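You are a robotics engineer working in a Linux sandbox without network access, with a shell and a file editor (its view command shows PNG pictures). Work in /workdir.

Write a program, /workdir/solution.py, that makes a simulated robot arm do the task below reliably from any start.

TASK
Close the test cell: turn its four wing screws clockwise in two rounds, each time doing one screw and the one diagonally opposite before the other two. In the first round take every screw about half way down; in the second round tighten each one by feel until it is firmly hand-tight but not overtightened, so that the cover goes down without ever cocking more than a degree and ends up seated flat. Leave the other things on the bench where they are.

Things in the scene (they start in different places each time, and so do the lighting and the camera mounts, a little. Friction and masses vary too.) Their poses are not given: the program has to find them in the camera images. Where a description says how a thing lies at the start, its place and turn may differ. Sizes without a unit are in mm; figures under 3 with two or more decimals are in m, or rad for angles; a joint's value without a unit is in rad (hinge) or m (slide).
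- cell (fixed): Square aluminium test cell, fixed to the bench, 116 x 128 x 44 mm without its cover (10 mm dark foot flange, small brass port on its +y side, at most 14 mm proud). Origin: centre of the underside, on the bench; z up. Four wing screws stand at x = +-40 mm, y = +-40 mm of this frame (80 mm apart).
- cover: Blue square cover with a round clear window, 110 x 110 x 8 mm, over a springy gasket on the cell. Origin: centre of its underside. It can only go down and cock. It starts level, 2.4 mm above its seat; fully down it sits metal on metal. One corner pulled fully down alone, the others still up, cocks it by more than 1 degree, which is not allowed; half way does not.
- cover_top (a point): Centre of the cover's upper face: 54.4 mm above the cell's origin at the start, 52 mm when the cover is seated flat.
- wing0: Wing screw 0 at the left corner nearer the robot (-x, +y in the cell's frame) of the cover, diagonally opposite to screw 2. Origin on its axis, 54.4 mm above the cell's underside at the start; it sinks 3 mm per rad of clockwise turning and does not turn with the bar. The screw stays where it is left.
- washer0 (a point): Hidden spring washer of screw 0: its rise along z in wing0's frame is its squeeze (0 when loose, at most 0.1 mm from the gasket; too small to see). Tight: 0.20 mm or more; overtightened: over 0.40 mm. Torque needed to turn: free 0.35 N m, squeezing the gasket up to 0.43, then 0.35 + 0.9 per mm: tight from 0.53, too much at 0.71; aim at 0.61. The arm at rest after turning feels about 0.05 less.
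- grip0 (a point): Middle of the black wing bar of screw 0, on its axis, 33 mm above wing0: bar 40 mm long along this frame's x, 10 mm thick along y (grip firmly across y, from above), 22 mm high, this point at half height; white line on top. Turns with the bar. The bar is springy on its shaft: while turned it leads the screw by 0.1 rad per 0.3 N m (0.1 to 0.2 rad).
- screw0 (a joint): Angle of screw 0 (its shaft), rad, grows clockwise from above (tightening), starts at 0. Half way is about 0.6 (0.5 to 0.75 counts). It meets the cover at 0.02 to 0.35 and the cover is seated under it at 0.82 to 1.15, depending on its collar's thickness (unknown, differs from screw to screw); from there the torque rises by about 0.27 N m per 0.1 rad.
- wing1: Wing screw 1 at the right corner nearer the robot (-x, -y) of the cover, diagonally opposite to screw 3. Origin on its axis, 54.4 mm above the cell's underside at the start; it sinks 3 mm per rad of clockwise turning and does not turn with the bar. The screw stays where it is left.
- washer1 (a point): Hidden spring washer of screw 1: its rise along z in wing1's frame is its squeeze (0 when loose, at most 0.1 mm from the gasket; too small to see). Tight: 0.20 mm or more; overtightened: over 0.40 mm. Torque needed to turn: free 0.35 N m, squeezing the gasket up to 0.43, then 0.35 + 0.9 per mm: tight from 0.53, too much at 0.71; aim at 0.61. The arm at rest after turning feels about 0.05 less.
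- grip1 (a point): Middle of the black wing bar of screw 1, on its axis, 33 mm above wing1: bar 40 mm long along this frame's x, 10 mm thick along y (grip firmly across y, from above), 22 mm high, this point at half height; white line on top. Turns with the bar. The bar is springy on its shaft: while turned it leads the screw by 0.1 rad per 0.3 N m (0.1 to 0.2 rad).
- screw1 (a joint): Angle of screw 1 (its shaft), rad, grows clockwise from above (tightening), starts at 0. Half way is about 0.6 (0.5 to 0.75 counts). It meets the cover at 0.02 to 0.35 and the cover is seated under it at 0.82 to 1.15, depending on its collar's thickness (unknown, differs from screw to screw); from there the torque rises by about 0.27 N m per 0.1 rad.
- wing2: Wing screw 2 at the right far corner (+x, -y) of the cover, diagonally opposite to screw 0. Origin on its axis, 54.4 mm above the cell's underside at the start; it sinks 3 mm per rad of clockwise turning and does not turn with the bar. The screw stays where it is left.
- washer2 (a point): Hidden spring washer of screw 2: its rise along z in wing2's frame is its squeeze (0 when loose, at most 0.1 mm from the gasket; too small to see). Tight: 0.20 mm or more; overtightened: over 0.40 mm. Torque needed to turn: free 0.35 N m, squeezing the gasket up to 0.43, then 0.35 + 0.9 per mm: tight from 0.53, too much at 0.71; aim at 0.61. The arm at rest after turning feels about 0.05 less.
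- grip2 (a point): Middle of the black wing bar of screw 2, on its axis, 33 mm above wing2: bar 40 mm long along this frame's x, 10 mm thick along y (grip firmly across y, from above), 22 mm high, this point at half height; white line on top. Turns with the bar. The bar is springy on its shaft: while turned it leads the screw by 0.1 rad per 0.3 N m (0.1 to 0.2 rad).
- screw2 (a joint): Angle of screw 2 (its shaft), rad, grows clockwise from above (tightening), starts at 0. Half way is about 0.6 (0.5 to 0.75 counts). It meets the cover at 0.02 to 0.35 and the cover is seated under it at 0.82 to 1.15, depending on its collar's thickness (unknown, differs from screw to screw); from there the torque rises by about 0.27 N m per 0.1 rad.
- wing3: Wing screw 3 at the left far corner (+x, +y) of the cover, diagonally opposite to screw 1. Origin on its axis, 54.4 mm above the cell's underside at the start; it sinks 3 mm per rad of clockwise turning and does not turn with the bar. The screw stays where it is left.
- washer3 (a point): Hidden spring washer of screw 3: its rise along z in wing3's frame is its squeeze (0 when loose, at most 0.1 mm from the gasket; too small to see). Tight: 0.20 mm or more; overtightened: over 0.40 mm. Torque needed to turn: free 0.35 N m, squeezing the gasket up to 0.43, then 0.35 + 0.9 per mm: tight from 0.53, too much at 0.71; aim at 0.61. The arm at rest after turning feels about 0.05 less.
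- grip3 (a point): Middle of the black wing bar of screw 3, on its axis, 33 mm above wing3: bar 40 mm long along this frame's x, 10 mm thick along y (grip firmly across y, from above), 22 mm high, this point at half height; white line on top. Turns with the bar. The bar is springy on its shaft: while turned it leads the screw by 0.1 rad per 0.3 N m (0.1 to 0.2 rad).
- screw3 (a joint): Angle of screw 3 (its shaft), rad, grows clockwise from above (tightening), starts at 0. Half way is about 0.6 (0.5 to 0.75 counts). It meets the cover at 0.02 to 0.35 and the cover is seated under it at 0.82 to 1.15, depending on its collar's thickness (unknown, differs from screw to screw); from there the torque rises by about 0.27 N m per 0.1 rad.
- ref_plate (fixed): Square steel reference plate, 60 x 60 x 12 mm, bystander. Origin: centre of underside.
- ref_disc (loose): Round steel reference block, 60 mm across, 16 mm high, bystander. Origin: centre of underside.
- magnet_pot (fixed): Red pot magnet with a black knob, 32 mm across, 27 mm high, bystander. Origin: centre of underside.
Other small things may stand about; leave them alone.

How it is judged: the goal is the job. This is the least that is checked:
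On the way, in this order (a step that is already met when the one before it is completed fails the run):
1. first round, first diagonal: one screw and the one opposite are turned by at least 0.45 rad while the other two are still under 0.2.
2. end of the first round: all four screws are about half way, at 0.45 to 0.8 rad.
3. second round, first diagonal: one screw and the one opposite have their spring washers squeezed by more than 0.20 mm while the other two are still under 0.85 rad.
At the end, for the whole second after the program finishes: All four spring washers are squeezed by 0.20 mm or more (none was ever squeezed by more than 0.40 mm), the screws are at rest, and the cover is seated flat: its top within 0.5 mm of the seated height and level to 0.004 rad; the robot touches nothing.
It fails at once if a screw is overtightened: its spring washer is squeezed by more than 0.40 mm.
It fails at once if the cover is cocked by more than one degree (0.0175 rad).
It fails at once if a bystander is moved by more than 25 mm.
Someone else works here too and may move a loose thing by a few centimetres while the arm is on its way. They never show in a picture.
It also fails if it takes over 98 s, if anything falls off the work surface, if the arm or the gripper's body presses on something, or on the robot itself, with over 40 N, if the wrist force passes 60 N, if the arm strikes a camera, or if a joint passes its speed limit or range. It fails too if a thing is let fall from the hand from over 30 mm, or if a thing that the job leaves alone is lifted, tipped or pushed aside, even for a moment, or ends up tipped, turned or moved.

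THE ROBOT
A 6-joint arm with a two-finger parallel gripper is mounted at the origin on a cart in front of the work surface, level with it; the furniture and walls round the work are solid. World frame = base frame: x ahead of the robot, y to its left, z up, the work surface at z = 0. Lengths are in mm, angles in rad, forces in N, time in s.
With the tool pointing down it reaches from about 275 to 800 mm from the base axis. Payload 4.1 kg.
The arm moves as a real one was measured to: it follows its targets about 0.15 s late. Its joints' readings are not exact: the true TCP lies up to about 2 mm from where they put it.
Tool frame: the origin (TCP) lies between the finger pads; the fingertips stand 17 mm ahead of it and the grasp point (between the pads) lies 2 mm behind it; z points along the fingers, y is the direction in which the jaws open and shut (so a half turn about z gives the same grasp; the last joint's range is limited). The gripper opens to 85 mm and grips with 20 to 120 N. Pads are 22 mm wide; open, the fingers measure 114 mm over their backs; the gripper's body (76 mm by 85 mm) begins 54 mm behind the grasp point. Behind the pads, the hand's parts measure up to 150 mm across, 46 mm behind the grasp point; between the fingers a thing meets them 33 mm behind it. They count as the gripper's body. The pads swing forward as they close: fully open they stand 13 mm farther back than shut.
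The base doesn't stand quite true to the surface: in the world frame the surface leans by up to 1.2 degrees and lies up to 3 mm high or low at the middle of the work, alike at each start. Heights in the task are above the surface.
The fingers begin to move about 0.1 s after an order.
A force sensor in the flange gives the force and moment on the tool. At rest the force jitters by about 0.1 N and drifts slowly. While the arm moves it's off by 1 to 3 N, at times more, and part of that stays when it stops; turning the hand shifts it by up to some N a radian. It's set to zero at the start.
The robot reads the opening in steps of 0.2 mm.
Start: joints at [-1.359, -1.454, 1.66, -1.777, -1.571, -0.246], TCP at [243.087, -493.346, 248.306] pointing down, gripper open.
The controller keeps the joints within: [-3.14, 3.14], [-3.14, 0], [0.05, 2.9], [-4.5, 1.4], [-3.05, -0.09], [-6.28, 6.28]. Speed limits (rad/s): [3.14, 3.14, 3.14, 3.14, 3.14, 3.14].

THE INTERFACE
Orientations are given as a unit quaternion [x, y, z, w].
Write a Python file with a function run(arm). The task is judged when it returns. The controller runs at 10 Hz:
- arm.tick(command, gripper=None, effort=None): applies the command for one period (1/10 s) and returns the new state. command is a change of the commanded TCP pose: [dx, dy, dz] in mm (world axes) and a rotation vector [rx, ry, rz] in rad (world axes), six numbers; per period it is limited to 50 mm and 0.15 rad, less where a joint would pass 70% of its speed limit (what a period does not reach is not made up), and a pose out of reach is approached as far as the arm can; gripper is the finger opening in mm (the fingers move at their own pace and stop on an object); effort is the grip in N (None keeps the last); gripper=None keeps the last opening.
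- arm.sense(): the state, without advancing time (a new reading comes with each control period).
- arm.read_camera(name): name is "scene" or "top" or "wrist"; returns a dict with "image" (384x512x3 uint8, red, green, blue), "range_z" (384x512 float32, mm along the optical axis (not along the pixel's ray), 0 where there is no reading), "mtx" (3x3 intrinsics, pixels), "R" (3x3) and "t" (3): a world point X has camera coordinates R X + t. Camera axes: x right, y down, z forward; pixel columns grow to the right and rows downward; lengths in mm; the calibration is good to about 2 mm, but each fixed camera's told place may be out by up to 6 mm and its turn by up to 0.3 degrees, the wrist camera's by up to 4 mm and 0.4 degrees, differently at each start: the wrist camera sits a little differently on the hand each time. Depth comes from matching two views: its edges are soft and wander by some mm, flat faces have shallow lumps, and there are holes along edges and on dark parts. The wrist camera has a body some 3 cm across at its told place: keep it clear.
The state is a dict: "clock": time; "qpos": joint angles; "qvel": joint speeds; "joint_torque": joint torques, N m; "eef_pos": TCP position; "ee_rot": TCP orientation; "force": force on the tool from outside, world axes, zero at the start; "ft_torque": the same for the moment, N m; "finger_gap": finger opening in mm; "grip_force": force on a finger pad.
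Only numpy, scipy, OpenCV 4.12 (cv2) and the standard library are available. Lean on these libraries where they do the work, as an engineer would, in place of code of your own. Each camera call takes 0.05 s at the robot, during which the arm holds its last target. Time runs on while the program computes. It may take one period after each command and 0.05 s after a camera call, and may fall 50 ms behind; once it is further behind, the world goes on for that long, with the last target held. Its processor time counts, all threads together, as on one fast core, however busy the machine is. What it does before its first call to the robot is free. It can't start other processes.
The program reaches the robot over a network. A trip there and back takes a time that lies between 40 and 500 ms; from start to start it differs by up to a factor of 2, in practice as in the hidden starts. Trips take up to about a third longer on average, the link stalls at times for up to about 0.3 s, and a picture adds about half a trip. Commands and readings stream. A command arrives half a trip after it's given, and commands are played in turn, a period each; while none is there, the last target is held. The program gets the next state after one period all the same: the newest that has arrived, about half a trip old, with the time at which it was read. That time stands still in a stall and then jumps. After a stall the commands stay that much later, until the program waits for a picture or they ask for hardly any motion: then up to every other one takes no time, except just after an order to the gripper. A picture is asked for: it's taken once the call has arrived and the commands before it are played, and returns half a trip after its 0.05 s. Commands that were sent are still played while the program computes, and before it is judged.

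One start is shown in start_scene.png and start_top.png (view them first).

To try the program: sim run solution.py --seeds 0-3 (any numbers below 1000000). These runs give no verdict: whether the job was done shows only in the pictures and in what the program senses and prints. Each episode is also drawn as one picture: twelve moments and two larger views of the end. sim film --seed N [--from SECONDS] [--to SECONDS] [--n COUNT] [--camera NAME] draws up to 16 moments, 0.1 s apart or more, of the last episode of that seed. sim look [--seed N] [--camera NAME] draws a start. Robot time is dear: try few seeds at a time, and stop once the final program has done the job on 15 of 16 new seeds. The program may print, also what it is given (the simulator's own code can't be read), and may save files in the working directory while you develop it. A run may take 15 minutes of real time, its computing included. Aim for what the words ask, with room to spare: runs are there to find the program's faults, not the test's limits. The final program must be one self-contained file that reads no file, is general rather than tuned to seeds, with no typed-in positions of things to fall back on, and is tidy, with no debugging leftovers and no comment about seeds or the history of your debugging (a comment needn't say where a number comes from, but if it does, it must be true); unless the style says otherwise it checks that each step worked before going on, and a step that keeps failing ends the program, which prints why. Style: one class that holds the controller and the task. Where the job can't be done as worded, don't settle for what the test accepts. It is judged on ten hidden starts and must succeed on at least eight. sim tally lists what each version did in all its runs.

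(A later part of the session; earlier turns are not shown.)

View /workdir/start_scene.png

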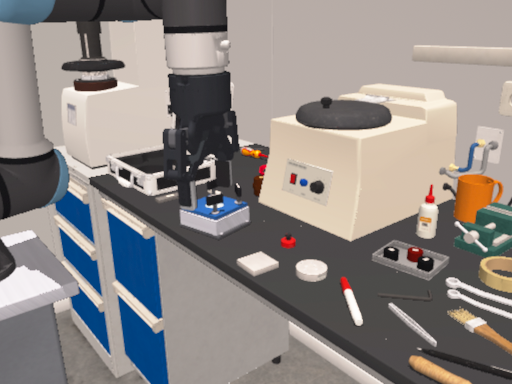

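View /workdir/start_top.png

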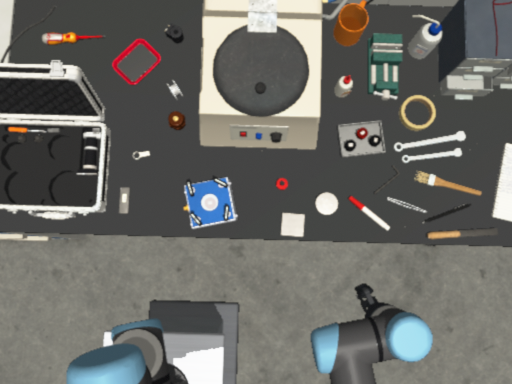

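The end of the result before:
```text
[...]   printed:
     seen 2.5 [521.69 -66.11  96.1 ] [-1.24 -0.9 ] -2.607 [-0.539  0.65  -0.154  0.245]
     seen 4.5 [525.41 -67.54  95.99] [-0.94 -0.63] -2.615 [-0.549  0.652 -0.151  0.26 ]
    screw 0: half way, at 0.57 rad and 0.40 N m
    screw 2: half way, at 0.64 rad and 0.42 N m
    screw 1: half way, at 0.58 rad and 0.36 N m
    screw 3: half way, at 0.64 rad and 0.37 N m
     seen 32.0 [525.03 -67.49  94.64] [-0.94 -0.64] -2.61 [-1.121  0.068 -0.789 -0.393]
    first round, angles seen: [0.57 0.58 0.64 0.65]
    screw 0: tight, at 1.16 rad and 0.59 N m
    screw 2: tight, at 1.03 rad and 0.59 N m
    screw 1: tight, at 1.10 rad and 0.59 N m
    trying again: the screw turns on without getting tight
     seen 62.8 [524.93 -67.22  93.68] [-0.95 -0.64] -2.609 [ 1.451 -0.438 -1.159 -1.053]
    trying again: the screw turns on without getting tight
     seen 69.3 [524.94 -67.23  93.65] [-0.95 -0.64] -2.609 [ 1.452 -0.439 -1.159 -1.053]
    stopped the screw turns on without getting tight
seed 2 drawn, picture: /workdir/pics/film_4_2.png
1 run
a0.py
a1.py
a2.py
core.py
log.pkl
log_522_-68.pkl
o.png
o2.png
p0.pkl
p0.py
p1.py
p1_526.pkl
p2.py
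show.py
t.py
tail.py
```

```bash
cd /workdir; python3 -c "import matplotlib; print('mpl')"; cat > dev/plot.py <<'E'
import numpy as np,pickle,sys,cv2
rows=[]
for fn in sys.argv[1:]:
    L=pickle.load(open(fn,'rb'));im=np.full((520,1500,3),255,'u1')
    X=lambda a:int(40+a*1000);Y=lambda t:int(500-t*650)
    for a in np.arange(0,1.45,.1): cv2.line(im,(X(a),0),(X(a),500),(220,)*3);cv2.putText(im,'%.1f'%a,(X(a)-10,515),0,.4,(0,0,0))
    for t in np.arange(0,.8,.05): cv2.line(im,(40,Y(t)),(1500,Y(t)),(220,)*3);cv2.putText(im,'%.2f'%t,(0,Y(t)),0,.4,(0,0,0))
    col=[(0,0,255),(0,160,0),(255,0,0),(0,0,0)];last=None
    for a,b in zip(L,L[1:]):
        if a[0]=='turn' and b[0]=='turn':
            k=np.argmax(abs(b[6]-a[6]))
            if abs(b[6]-a[6]).max()==0: continue
            p=(X(b[6][k]),Y(a[4]));cv2.circle(im,p,2,col[k],-1)
            if last and last[0]==k: cv2.line(im,last[1],p,col[k])
            last=(k,p)
        else: last=None
    rows.append(im)
cv2.imwrite('dev/o.png',np.vstack(rows))
E
python3 dev/plot.py dev/log_522_-68.pkl; cat > dev/show.py <<'E'
import numpy as np,pickle,sys
from scipy.spatial.transform import Rotation as Ro
np.set_printoptions(precision=2,suppress=True,linewidth=200,floatmode='fixed',sign=' ')
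for t,p,y,s,tq,F,an in pickle.load(open(sys.argv[1],'rb')):
    if not float(sys.argv[2])<s['clock']<float(sys.argv[3]): continue
    R=Ro.from_quat(s['ee_rot']).as_matrix();ym=np.arctan2(R[1,0],R[0,0]);ym=y+(ym-y+np.pi)%(2*np.pi)-np.pi
    print('%7s %.2f'%(t,s['clock']),p,'%.3f %.3f'%(y,ym),F@R,'%.3f'%tq,'%.1f %.0f'%(s['finger_gap'],s['grip_force']),an)
E
python3 dev/show.py dev/log_522_-68.pkl 52 62
```

View /workdir/dev/o.png

```text
   turn 52.03 [ 551.15 -117.16   83.04] -3.668 -3.552 [-2.93  1.28  6.36] 0.379 8.4 103 [ 1.16  0.89  1.03  0.65]
   turn 52.12 [ 551.16 -117.12   82.94] -3.704 -3.593 [-3.26  1.66  5.85] 0.423 8.4 103 [ 1.16  0.93  1.03  0.65]
   turn 52.22 [ 551.21 -117.07   82.85] -3.715 -3.635 [-1.98  1.66  5.54] 0.463 8.4 103 [ 1.16  0.96  1.03  0.65]
   turn 52.33 [ 551.21 -117.04   82.77] -3.729 -3.680 [-1.80  1.35  5.32] 0.494 8.4 103 [ 1.16  0.98  1.03  0.65]
   turn 52.41 [ 551.21 -117.02   82.65] -3.753 -3.698 [-0.99  1.27  4.48] 0.506 8.4 103 [ 1.16  1.02  1.03  0.65]
   turn 52.52 [ 551.20 -116.97   82.60] -3.763 -3.718 [-1.11  1.02  3.45] 0.523 8.4 103 [ 1.16  1.03  1.03  0.65]
   turn 52.62 [ 551.21 -116.96   82.56] -3.771 -3.739 [-0.70  0.91  3.10] 0.547 8.4 103 [ 1.16  1.04  1.03  0.65]
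   turn 52.73 [ 551.22 -116.94   82.50] -3.775 -3.754 [-0.57  0.41  2.43] 0.547 8.4 103 [ 1.16  1.06  1.03  0.65]
   turn 52.83 [ 551.18 -116.94   82.44] -3.790 -3.764 [-0.37  0.41  1.98] 0.558 8.4 104 [ 1.16  1.07  1.03  0.65]
   turn 52.92 [ 551.19 -116.90   82.43] -3.793 -3.771 [-0.21  0.40  1.61] 0.564 8.4 104 [ 1.16  1.08  1.03  0.65]
   turn 53.02 [ 551.19 -116.90   82.40] -3.796 -3.781 [-0.56  0.13  1.35] 0.567 8.4 104 [ 1.16  1.08  1.03  0.65]
   turn 53.13 [ 551.20 -116.91   82.39] -3.804 -3.789 [-0.21  0.72  0.80] 0.575 8.4 104 [ 1.16  1.09  1.03  0.65]
   turn 53.23 [ 551.22 -116.87   82.36] -3.806 -3.793 [-0.10  0.48  1.17] 0.583 8.4 104 [ 1.16  1.10  1.03  0.65]
   turn 53.33 [ 551.20 -116.85   82.33] -3.806 -3.800 [ 0.11  0.29  0.83] 0.589 8.4 104 [ 1.16  1.10  1.03  0.65]
   turn 53.43 [ 551.19 -116.88   82.33] -3.807 -3.803 [ 0.10  0.24  1.06] 0.595 8.4 104 [ 1.16  1.10  1.03  0.65]
release 53.51 [ 551.19 -116.88   82.33] -3.735 -3.805 [ 0.18  0.47  0.80] 0.587 8.4 104 [ 1.16  1.10  1.03  0.65]
release 53.63 [ 551.19 -116.88   82.33] -3.663 -3.800 [ 0.69  0.43  0.73] 0.570 8.4 104 [ 1.16  1.10  1.03  0.65]
release 53.73 [ 551.19 -116.88   82.33] -3.591 -3.760 [-0.32  0.56  0.13] 0.446 8.4 104 [ 1.16  1.10  1.03  0.65]
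release 53.83 [ 551.19 -116.88   82.33] -3.591 -3.703 [ 0.26 -0.04  0.03] 0.299 8.4 104 [ 1.16  1.10  1.03  0.65]
release 53.92 [ 551.19 -116.88   82.33] -3.591 -3.639 [ 0.38 -0.53 -0.45] 0.133 8.4 104 [ 1.16  1.10  1.03  0.65]
release 54.02 [ 551.19 -116.88   82.33] -3.591 -3.606 [ 0.51  0.46 -0.49] 0.003 19.2 0 [ 1.16  1.10  1.03  0.65]
release 54.12 [ 551.19 -116.88   82.33] -3.591 -3.595 [ 0.55  0.12 -0.48] 0.002 31.7 0 [ 1.16  1.10  1.03  0.65]
release 54.23 [ 551.19 -116.88   89.67] -3.591 -3.592 [ 0.60  0.21 -0.35] 0.005 32.0 0 [ 1.16  1.10  1.03  0.65]
release 54.33 [ 551.19 -116.88  104.34] -3.591 -3.591 [ 0.43  0.07  0.36] 0.002 32.0 0 [ 1.16  1.10  1.03  0.65]
release 54.42 [ 551.19 -116.88  119.00] -3.591 -3.591 [ 0.28  0.72  0.99] -0.001 32.0 0 [ 1.16  1.10  1.03  0.65]
release 54.53 [ 551.19 -116.88  126.34] -3.591 -3.591 [ 1.13  0.40  0.54] -0.002 32.0 0 [ 1.16  1.10  1.03  0.65]
   grip 54.62 [ 551.19 -116.88  126.34] -3.591 -3.591 [ 0.40  0.98 -0.63] 0.008 32.0 0 [ 1.16  1.10  1.03  0.65]
   grip 54.73 [ 547.68 -110.78  126.30] -3.587 -3.591 [ 0.62  0.82 -0.84] -0.003 32.0 0 [ 1.16  1.10  1.03  0.65]
   grip 54.83 [540.64 -98.59 126.23] -3.580 -3.591 [ 0.38  0.31 -0.47] 0.002 32.0 0 [ 1.16  1.10  1.03  0.65]
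   grip 54.92 [530.09 -80.29 126.11] -3.570 -3.589 [-0.04 -0.38  0.23] -0.003 32.0 0 [ 1.16  1.10  1.03  0.65]
   grip 55.02 [516.02 -55.90 125.96] -3.556 -3.585 [-0.32 -0.08  0.21] 0.004 32.0 0 [ 1.16  1.10  1.03  0.65]
   grip 55.12 [505.46 -37.60 125.85] -3.545 -3.576 [-0.45 -0.51  0.19] 0.004 32.0 0 [ 1.16  1.10  1.03  0.65]
   grip 55.22 [498.43 -25.41 125.77] -3.538 -3.565 [ 1.07 -0.02 -0.06] 0.003 32.0 0 [ 1.16  1.10  1.03  0.65]
   grip 55.31 [494.91 -19.31 125.74] -3.535 -3.554 [ 1.20  0.51 -0.61] 0.000 32.0 0 [ 1.16  1.10  1.03  0.65]
   grip 55.43 [494.77 -19.44 117.68] -3.535 -3.543 [ 1.12  1.20  0.29] -0.003 32.0 0 [ 1.16  1.10  1.03  0.65]
   grip 55.51 [494.62 -19.58 108.74] -3.535 -3.538 [ 0.98  0.99 -0.66] -0.005 32.0 0 [ 1.16  1.10  1.03  0.65]
   grip 55.63 [494.47 -19.72  99.79] -3.535 -3.535 [ 0.80  0.16 -0.16] 0.000 32.0 0 [ 1.16  1.10  1.03  0.65]
   grip 55.73 [494.32 -19.86  90.84] -3.535 -3.535 [ 0.96  0.16 -0.47] 0.001 32.0 0 [ 1.16  1.10  1.03  0.65]
   grip 55.83 [494.19 -19.99  82.79] -3.535 -3.535 [ 0.34  0.85 -1.18] -0.002 32.0 0 [ 1.16  1.10  1.03  0.65]
   grip 55.86 [494.19 -19.99  82.79] -3.535 -3.535 [ 0.70  0.20 -1.22] -0.001 32.0 0 [ 1.16  1.10  1.03  0.65]
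   grip 56.02 [494.19 -19.99  82.79] -3.535 -3.535 [ 0.51 -0.25  0.78] 0.002 32.0 0 [ 1.16  1.10  1.03  0.65]
   grip 56.13 [494.19 -19.99  82.79] -3.535 -3.535 [ 0.32  0.34 -0.40] 0.004 32.0 0 [ 1.16  1.10  1.03  0.65]
   grip 56.23 [494.19 -19.99  82.79] -3.535 -3.535 [ 0.40  0.78 -0.31] -0.001 32.0 0 [ 1.16  1.10  1.03  0.65]
   tare 56.33 [494.19 -19.99  82.79] -3.535 -3.535 [ 0.18  0.66 -0.13] -0.005 32.0 0 [ 1.16  1.10  1.03  0.65]
   tare 56.43 [494.19 -19.99  82.79] -3.535 -3.535 [ 0.22  0.86 -0.11] 0.007 32.0 0 [ 1.16  1.10  1.03  0.65]
   tare 56.52 [494.19 -19.99  82.79] -3.535 -3.535 [ 0.54  0.64 -0.21] -0.005 32.0 0 [ 1.16  1.10  1.03  0.65]
   tare 56.63 [494.19 -19.99  82.79] -3.535 -3.535 [ 0.33  0.69  0.04] -0.005 32.0 0 [ 1.16  1.10  1.03  0.65]
   grip 56.73 [494.19 -19.99  82.79] -3.535 -3.535 [-0.01 -0.04 -0.38] -0.001 32.0 0 [ 1.16  1.10  1.03  0.65]
   grip 56.81 [494.19 -19.99  82.79] -3.535 -3.535 [ 0.22  0.17 -0.31] 0.002 32.0 0 [ 1.16  1.10  1.03  0.65]
   grip 56.92 [494.19 -19.99  82.79] -3.535 -3.535 [-0.05 -0.16 -0.22] 0.005 24.8 0 [ 1.16  1.10  1.03  0.65]
   grip 57.03 [494.19 -19.99  82.79] -3.535 -3.535 [ 1.63 -7.26 -6.01] 0.026 9.6 29 [ 1.16  1.10  1.03  0.65]
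   grip 57.12 [494.19 -19.99  82.79] -3.535 -3.535 [ 1.31 -3.09 -2.45] 0.031 9.6 28 [ 1.16  1.10  1.03  0.65]
   grip 57.23 [494.05 -20.29  82.89] -3.535 -3.535 [ 2.85 -3.29 -5.60] 0.020 8.4 105 [ 1.16  1.10  1.03  0.65]
   grip 57.33 [493.98 -20.38  83.06] -3.535 -3.535 [ 2.73 -3.39 -5.54] 0.025 8.4 105 [ 1.16  1.10  1.03  0.65]
   grip 57.41 [493.97 -20.41  83.10] -3.535 -3.535 [ 2.09 -2.39 -4.66] 0.023 8.4 105 [ 1.16  1.10  1.03  0.65]
   grip 57.53 [493.95 -20.40  83.09] -3.535 -3.535 [ 0.94 -0.45 -1.55] 0.019 8.4 104 [ 1.16  1.10  1.03  0.65]
   grip 57.63 [493.98 -20.38  83.10] -3.535 -3.535 [-0.10  0.20 -0.23] 0.023 8.4 104 [ 1.16  1.10  1.03  0.65]
   grip 57.73 [493.99 -20.37  83.11] -3.535 -3.535 [-0.26  0.37 -0.01] 0.026 8.4 104 [ 1.16  1.10  1.03  0.65]
   turn 57.79 [494.00 -20.36  83.11] -3.585 -3.535 [-0.52  0.22  0.36] 0.023 8.4 104 [ 1.16  1.10  1.03  0.65]
   turn 57.91 [494.00 -20.37  83.10] -3.635 -3.535 [-0.16  0.10  0.32] 0.020 8.4 104 [ 1.16  1.10  1.03  0.65]
   turn 58.01 [493.99 -20.37  83.09] -3.685 -3.550 [ 0.47 -0.46  0.39] 0.085 8.4 104 [ 1.16  1.10  1.03  0.66]
   turn 58.12 [493.97 -20.38  83.10] -3.735 -3.595 [ 0.09  0.49  0.53] 0.201 8.4 104 [ 1.16  1.10  1.03  0.65]
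   turn 58.23 [494.00 -20.35  83.10] -3.785 -3.646 [-0.52  0.09  0.50] 0.322 8.4 104 [ 1.16  1.10  1.03  0.65]
   turn 58.33 [494.02 -20.37  83.10] -3.835 -3.695 [-1.21  0.36  2.47] 0.369 8.4 103 [ 1.16  1.10  1.03  0.66]
   turn 58.42 [494.02 -20.37  83.03] -3.854 -3.741 [-2.45  0.76  4.62] 0.365 8.4 103 [ 1.16  1.10  1.03  0.69]
   turn 58.52 [494.04 -20.36  82.91] -3.903 -3.790 [-2.77  1.28  6.55] 0.378 8.4 103 [ 1.16  1.10  1.03  0.74]
   turn 58.62 [494.08 -20.35  82.82] -3.944 -3.828 [-3.15  1.77  7.83] 0.378 8.4 102 [ 1.16  1.10  1.03  0.78]
   turn 58.73 [494.09 -20.32  82.69] -3.982 -3.866 [-3.18  1.42  8.25] 0.398 8.4 102 [ 1.16  1.10  1.03  0.82]
   turn 58.83 [494.10 -20.36  82.58] -4.005 -3.910 [-2.88  2.37  8.66] 0.390 8.4 102 [ 1.16  1.10  1.03  0.85]
   turn 58.92 [494.13 -20.32  82.46] -4.055 -3.944 [-2.67  1.87  8.74] 0.384 8.4 102 [ 1.16  1.10  1.03  0.90]
   turn 59.02 [494.11 -20.31  82.33] -4.092 -3.980 [-2.87  1.86  8.28] 0.376 8.4 102 [ 1.16  1.10  1.03  0.93]
   turn 59.11 [494.12 -20.30  82.22] -4.134 -4.010 [-2.48  2.09  8.14] 0.387 8.4 102 [ 1.16  1.10  1.03  0.97]
   turn 59.23 [494.16 -20.32  82.15] -4.157 -4.058 [-2.57  1.59  7.94] 0.380 8.4 102 [ 1.16  1.10  1.03  1.00]
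   turn 59.32 [494.13 -20.33  82.01] -4.207 -4.095 [-2.02  2.01  7.79] 0.380 8.4 102 [ 1.16  1.10  1.03  1.05]
   turn 59.42 [494.13 -20.32  81.89] -4.246 -4.129 [-2.48  1.73  8.26] 0.372 8.4 102 [ 1.16  1.10  1.03  1.09]
   turn 59.53 [494.12 -20.34  81.76] -4.287 -4.173 [-1.87  1.72  7.73] 0.381 8.4 102 [ 1.16  1.10  1.03  1.12]
   turn 59.62 [494.13 -20.33  81.67] -4.324 -4.210 [-2.00  1.77  7.22] 0.418 8.4 103 [ 1.16  1.10  1.03  1.16]
   turn 59.73 [494.14 -20.34  81.58] -4.336 -4.251 [-1.42  1.59  6.75] 0.447 8.4 103 [ 1.16  1.10  1.03  1.19]
   turn 59.83 [494.12 -20.35  81.48] -4.357 -4.290 [-1.69  1.26  6.27] 0.477 8.4 103 [ 1.16  1.10  1.03  1.22]
   turn 59.93 [494.08 -20.38  81.39] -4.375 -4.320 [-1.23  1.43  4.91] 0.503 8.4 103 [ 1.16  1.10  1.03  1.25]
   turn 60.03 [494.10 -20.37  81.35] -4.386 -4.340 [-0.83  1.18  4.67] 0.524 8.4 103 [ 1.16  1.10  1.03  1.27]
   turn 60.13 [494.09 -20.36  81.28] -4.393 -4.359 [-0.23  0.64  3.60] 0.541 8.4 103 [ 1.16  1.10  1.03  1.28]
   turn 60.23 [494.06 -20.40  81.24] -4.400 -4.375 [-0.62  0.61  3.18] 0.545 8.4 103 [ 1.16  1.10  1.03  1.29]
release 60.33 [494.06 -20.40  81.24] -4.327 -4.385 [-0.57  0.03  2.74] 0.548 8.4 103 [ 1.16  1.10  1.03  1.31]
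release 60.42 [494.06 -20.40  81.24] -4.253 -4.392 [-0.51  0.28  1.93] 0.557 8.4 103 [ 1.16  1.10  1.03  1.31]
release 60.53 [494.06 -20.40  81.24] -4.180 -4.363 [ 0.12 -0.04  1.70] 0.461 8.4 103 [ 1.16  1.10  1.03  1.31]
release 60.62 [494.06 -20.40  81.24] -4.180 -4.310 [ 0.08  0.52  1.57] 0.327 8.4 103 [ 1.16  1.10  1.03  1.31]
release 60.73 [494.06 -20.40  81.24] -4.180 -4.243 [-0.00  0.57  1.48] 0.148 8.4 103 [ 1.16  1.10  1.03  1.31]
release 60.83 [494.06 -20.40  81.24] -4.180 -4.200 [ 0.60  0.16 -0.44] 0.003 15.5 0 [ 1.16  1.10  1.03  1.31]
release 60.92 [494.06 -20.40  81.24] -4.180 -4.186 [ 0.41 -0.10 -0.49] -0.002 30.3 0 [ 1.16  1.10  1.03  1.31]
release 61.03 [494.06 -20.40  88.66] -4.180 -4.182 [ 0.72 -0.15 -0.12] -0.000 32.0 0 [ 1.16  1.10  1.03  1.31]
release 61.12 [494.06 -20.40 103.49] -4.180 -4.181 [ 0.43 -0.37  0.12] -0.005 32.0 0 [ 1.16  1.10  1.03  1.31]
release 61.23 [494.06 -20.40 118.32] -4.180 -4.180 [ 1.02  0.52  0.32] 0.003 32.0 0 [ 1.16  1.10  1.03  1.31]
release 61.33 [494.06 -20.40 125.74] -4.180 -4.180 [ 0.66 -0.01  0.70] 0.002 32.0 0 [ 1.16  1.10  1.03  1.31]
        61.42 [496.95 -22.76 127.27] -4.140 -4.180 [ 0.74 -0.37 -0.24] -0.005 32.0 0 [ 1.16  1.10  1.03  1.31]
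        61.52 [502.71 -27.46 130.32] -4.060 -4.180 [ 0.46 -0.19 -0.58] -0.004 32.0 0 [ 1.16  1.10  1.03  1.31]
        61.62 [511.36 -34.52 134.91] -3.940 -4.163 [ 0.84  0.24 -0.32] -0.008 32.0 0 [ 1.16  1.10  1.03  1.31]
        61.73 [521.45 -42.76 140.26] -3.801 -4.115 [ 1.45 -0.06 -0.02] -0.009 32.0 0 [ 1.16  1.10  1.03  1.31]
        61.83 [531.54 -50.99 145.62] -3.661 -4.020 [ 1.14 -0.24  0.03] 0.002 32.0 0 [ 1.16  1.10  1.03  1.31]
        61.93 [541.62 -59.23 150.97] -3.521 -3.902 [ 0.87 -0.35  0.33] 0.005 32.0 0 [ 1.16  1.10  1.03  1.31]
Traceback (most recent call last):
  File "<string>", line 1, in <module>
    import matplotlib; print('mpl')
    ^^^^^^^^^^^^^^^^^
ModuleNotFoundError: No module named 'matplotlib'
```

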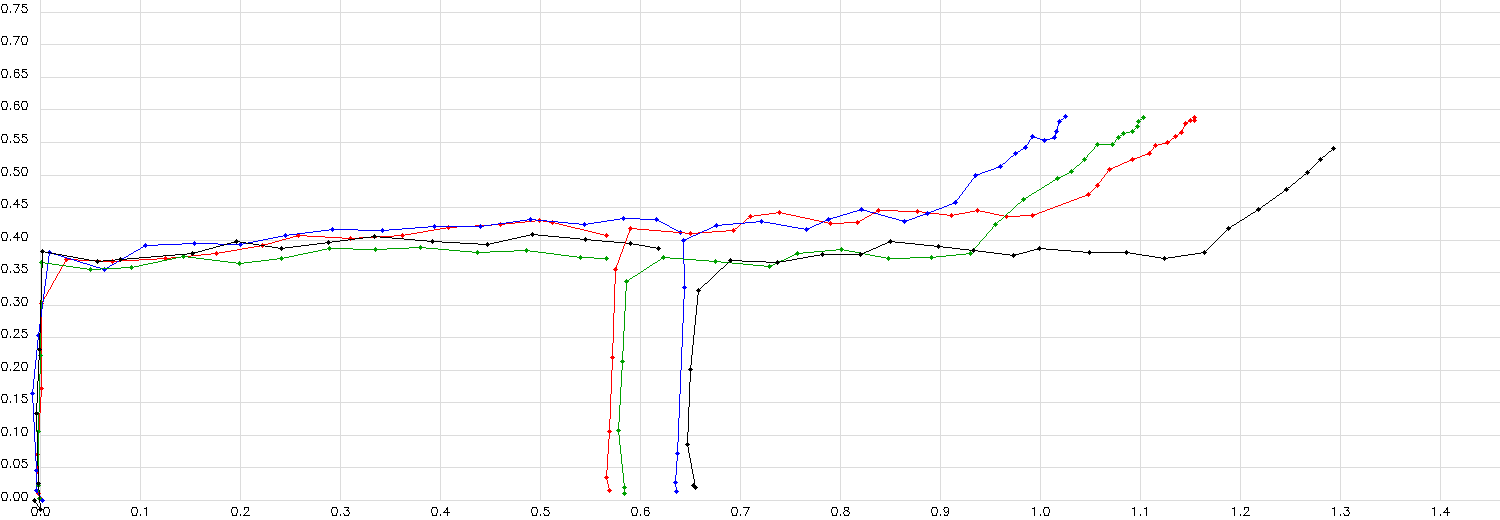

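```bash
cd /workdir; cat > dev/z.py <<'E'
import numpy as np,pickle,sys
from scipy.spatial.transform import Rotation as Ro
L=pickle.load(open(sys.argv[1],'rb'));z0=None
for a,b in zip(L,L[1:]):
    if a[0]=='turn' and b[0]=='turn' and a[3]['clock']>33:
        k=np.argmax(abs(b[6]-a[6]));s=a[3];R=Ro.from_quat(s['ee_rot']).as_matrix();F=a[5]@R
        z=-s['eef_pos']@R[:,2]*0+s['eef_pos'][2]
        if z0 is None: z0=z+3*b[6][k];print()
        print(k,'%.3f tq %.3f Fz %.1f  z+3th %.3f  corr %.3f'%(b[6][k],a[4],F[2],z+3*b[6][k]-z0,z+3*b[6][k]-z0-F[2]/60))
    else: z0=None
E
python3 dev/z.py dev/log_522_-68.pkl | awk 'NR%2==0'
```

```text
0 0.570 tq 0.015 Fz 0.5  z+3th 0.000  corr -0.008
0 0.569 tq 0.106 Fz 0.7  z+3th 0.016  corr 0.004
0 0.576 tq 0.354 Fz 1.3  z+3th 0.007  corr -0.014
0 0.651 tq 0.410 Fz 6.0  z+3th 0.113  corr 0.013
0 0.710 tq 0.436 Fz 7.3  z+3th 0.160  corr 0.038
0 0.790 tq 0.425 Fz 7.5  z+3th 0.149  corr 0.024
0 0.839 tq 0.445 Fz 6.4  z+3th 0.111  corr 0.003
0 0.912 tq 0.438 Fz 6.8  z+3th 0.146  corr 0.032
0 0.967 tq 0.437 Fz 6.2  z+3th 0.142  corr 0.038
0 0.992 tq 0.438 Fz 6.2  z+3th 0.160  corr 0.056
0 1.057 tq 0.485 Fz 5.5  z+3th 0.117  corr 0.026
0 1.093 tq 0.524 Fz 4.9  z+3th 0.116  corr 0.035
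0 1.116 tq 0.545 Fz 2.6  z+3th 0.090  corr 0.046
0 1.136 tq 0.559 Fz 2.4  z+3th 0.063  corr 0.023
0 1.145 tq 0.579 Fz 1.5  z+3th 0.071  corr 0.046
0 1.154 tq 0.584 Fz 1.2  z+3th 0.055  corr 0.035

2 0.635 tq 0.027 Fz 0.1  z+3th -0.013  corr -0.015
2 0.637 tq 0.071 Fz 0.4  z+3th 0.034  corr 0.027
2 0.644 tq 0.400 Fz 0.4  z+3th 0.010  corr 0.003
2 0.721 tq 0.429 Fz 4.0  z+3th 0.084  corr 0.018
2 0.789 tq 0.431 Fz 5.0  z+3th 0.130  corr 0.047
2 0.865 tq 0.429 Fz 5.5  z+3th 0.151  corr 0.060
2 0.916 tq 0.457 Fz 4.6  z+3th 0.139  corr 0.062
2 0.961 tq 0.513 Fz 3.7  z+3th 0.090  corr 0.028
2 0.985 tq 0.542 Fz 2.7  z+3th 0.061  corr 0.016
2 1.005 tq 0.553 Fz 2.1  z+3th 0.090  corr 0.054
2 1.016 tq 0.567 Fz 1.5  z+3th 0.080  corr 0.054
2 1.026 tq 0.589 Fz 1.5  z+3th 0.049  corr 0.024
1 0.584 tq 0.009 Fz 0.2  z+3th 0.000  corr -0.003
1 0.579 tq 0.106 Fz -0.4  z+3th -0.027  corr -0.021
1 0.587 tq 0.336 Fz 0.1  z+3th -0.024  corr -0.025
1 0.675 tq 0.366 Fz 3.5  z+3th 0.097  corr 0.039
1 0.758 tq 0.379 Fz 6.1  z+3th 0.098  corr -0.003
1 0.849 tq 0.372 Fz 7.1  z+3th 0.160  corr 0.042
1 0.930 tq 0.379 Fz 6.4  z+3th 0.142  corr 0.036
1 0.983 tq 0.463 Fz 5.5  z+3th 0.141  corr 0.048
1 1.032 tq 0.506 Fz 4.5  z+3th 0.104  corr 0.029
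1 1.057 tq 0.547 Fz 3.1  z+3th 0.060  corr 0.009
1 1.079 tq 0.558 Fz 2.0  z+3th 0.041  corr 0.008
1 1.093 tq 0.567 Fz 1.4  z+3th 0.042  corr 0.020
1 1.099 tq 0.583 Fz 1.2  z+3th -0.005  corr -0.024

3 0.655 tq 0.020 Fz 0.3  z+3th -0.003  corr -0.009
3 0.650 tq 0.201 Fz 0.5  z+3th -0.003  corr -0.012
3 0.691 tq 0.369 Fz 2.5  z+3th 0.057  corr 0.016
3 0.783 tq 0.378 Fz 6.6  z+3th 0.174  corr 0.064
3 0.851 tq 0.398 Fz 8.3  z+3th 0.164  corr 0.026
3 0.934 tq 0.384 Fz 8.7  z+3th 0.171  corr 0.026
3 0.999 tq 0.387 Fz 8.1  z+3th 0.199  corr 0.063
3 1.086 tq 0.380 Fz 7.8  z+3th 0.166  corr 0.036
3 1.164 tq 0.381 Fz 7.7  z+3th 0.193  corr 0.064
3 1.219 tq 0.447 Fz 6.8  z+3th 0.143  corr 0.031
3 1.267 tq 0.503 Fz 4.9  z+3th 0.160  corr 0.078
3 1.293 tq 0.541 Fz 3.6  z+3th 0.103  corr 0.043
```

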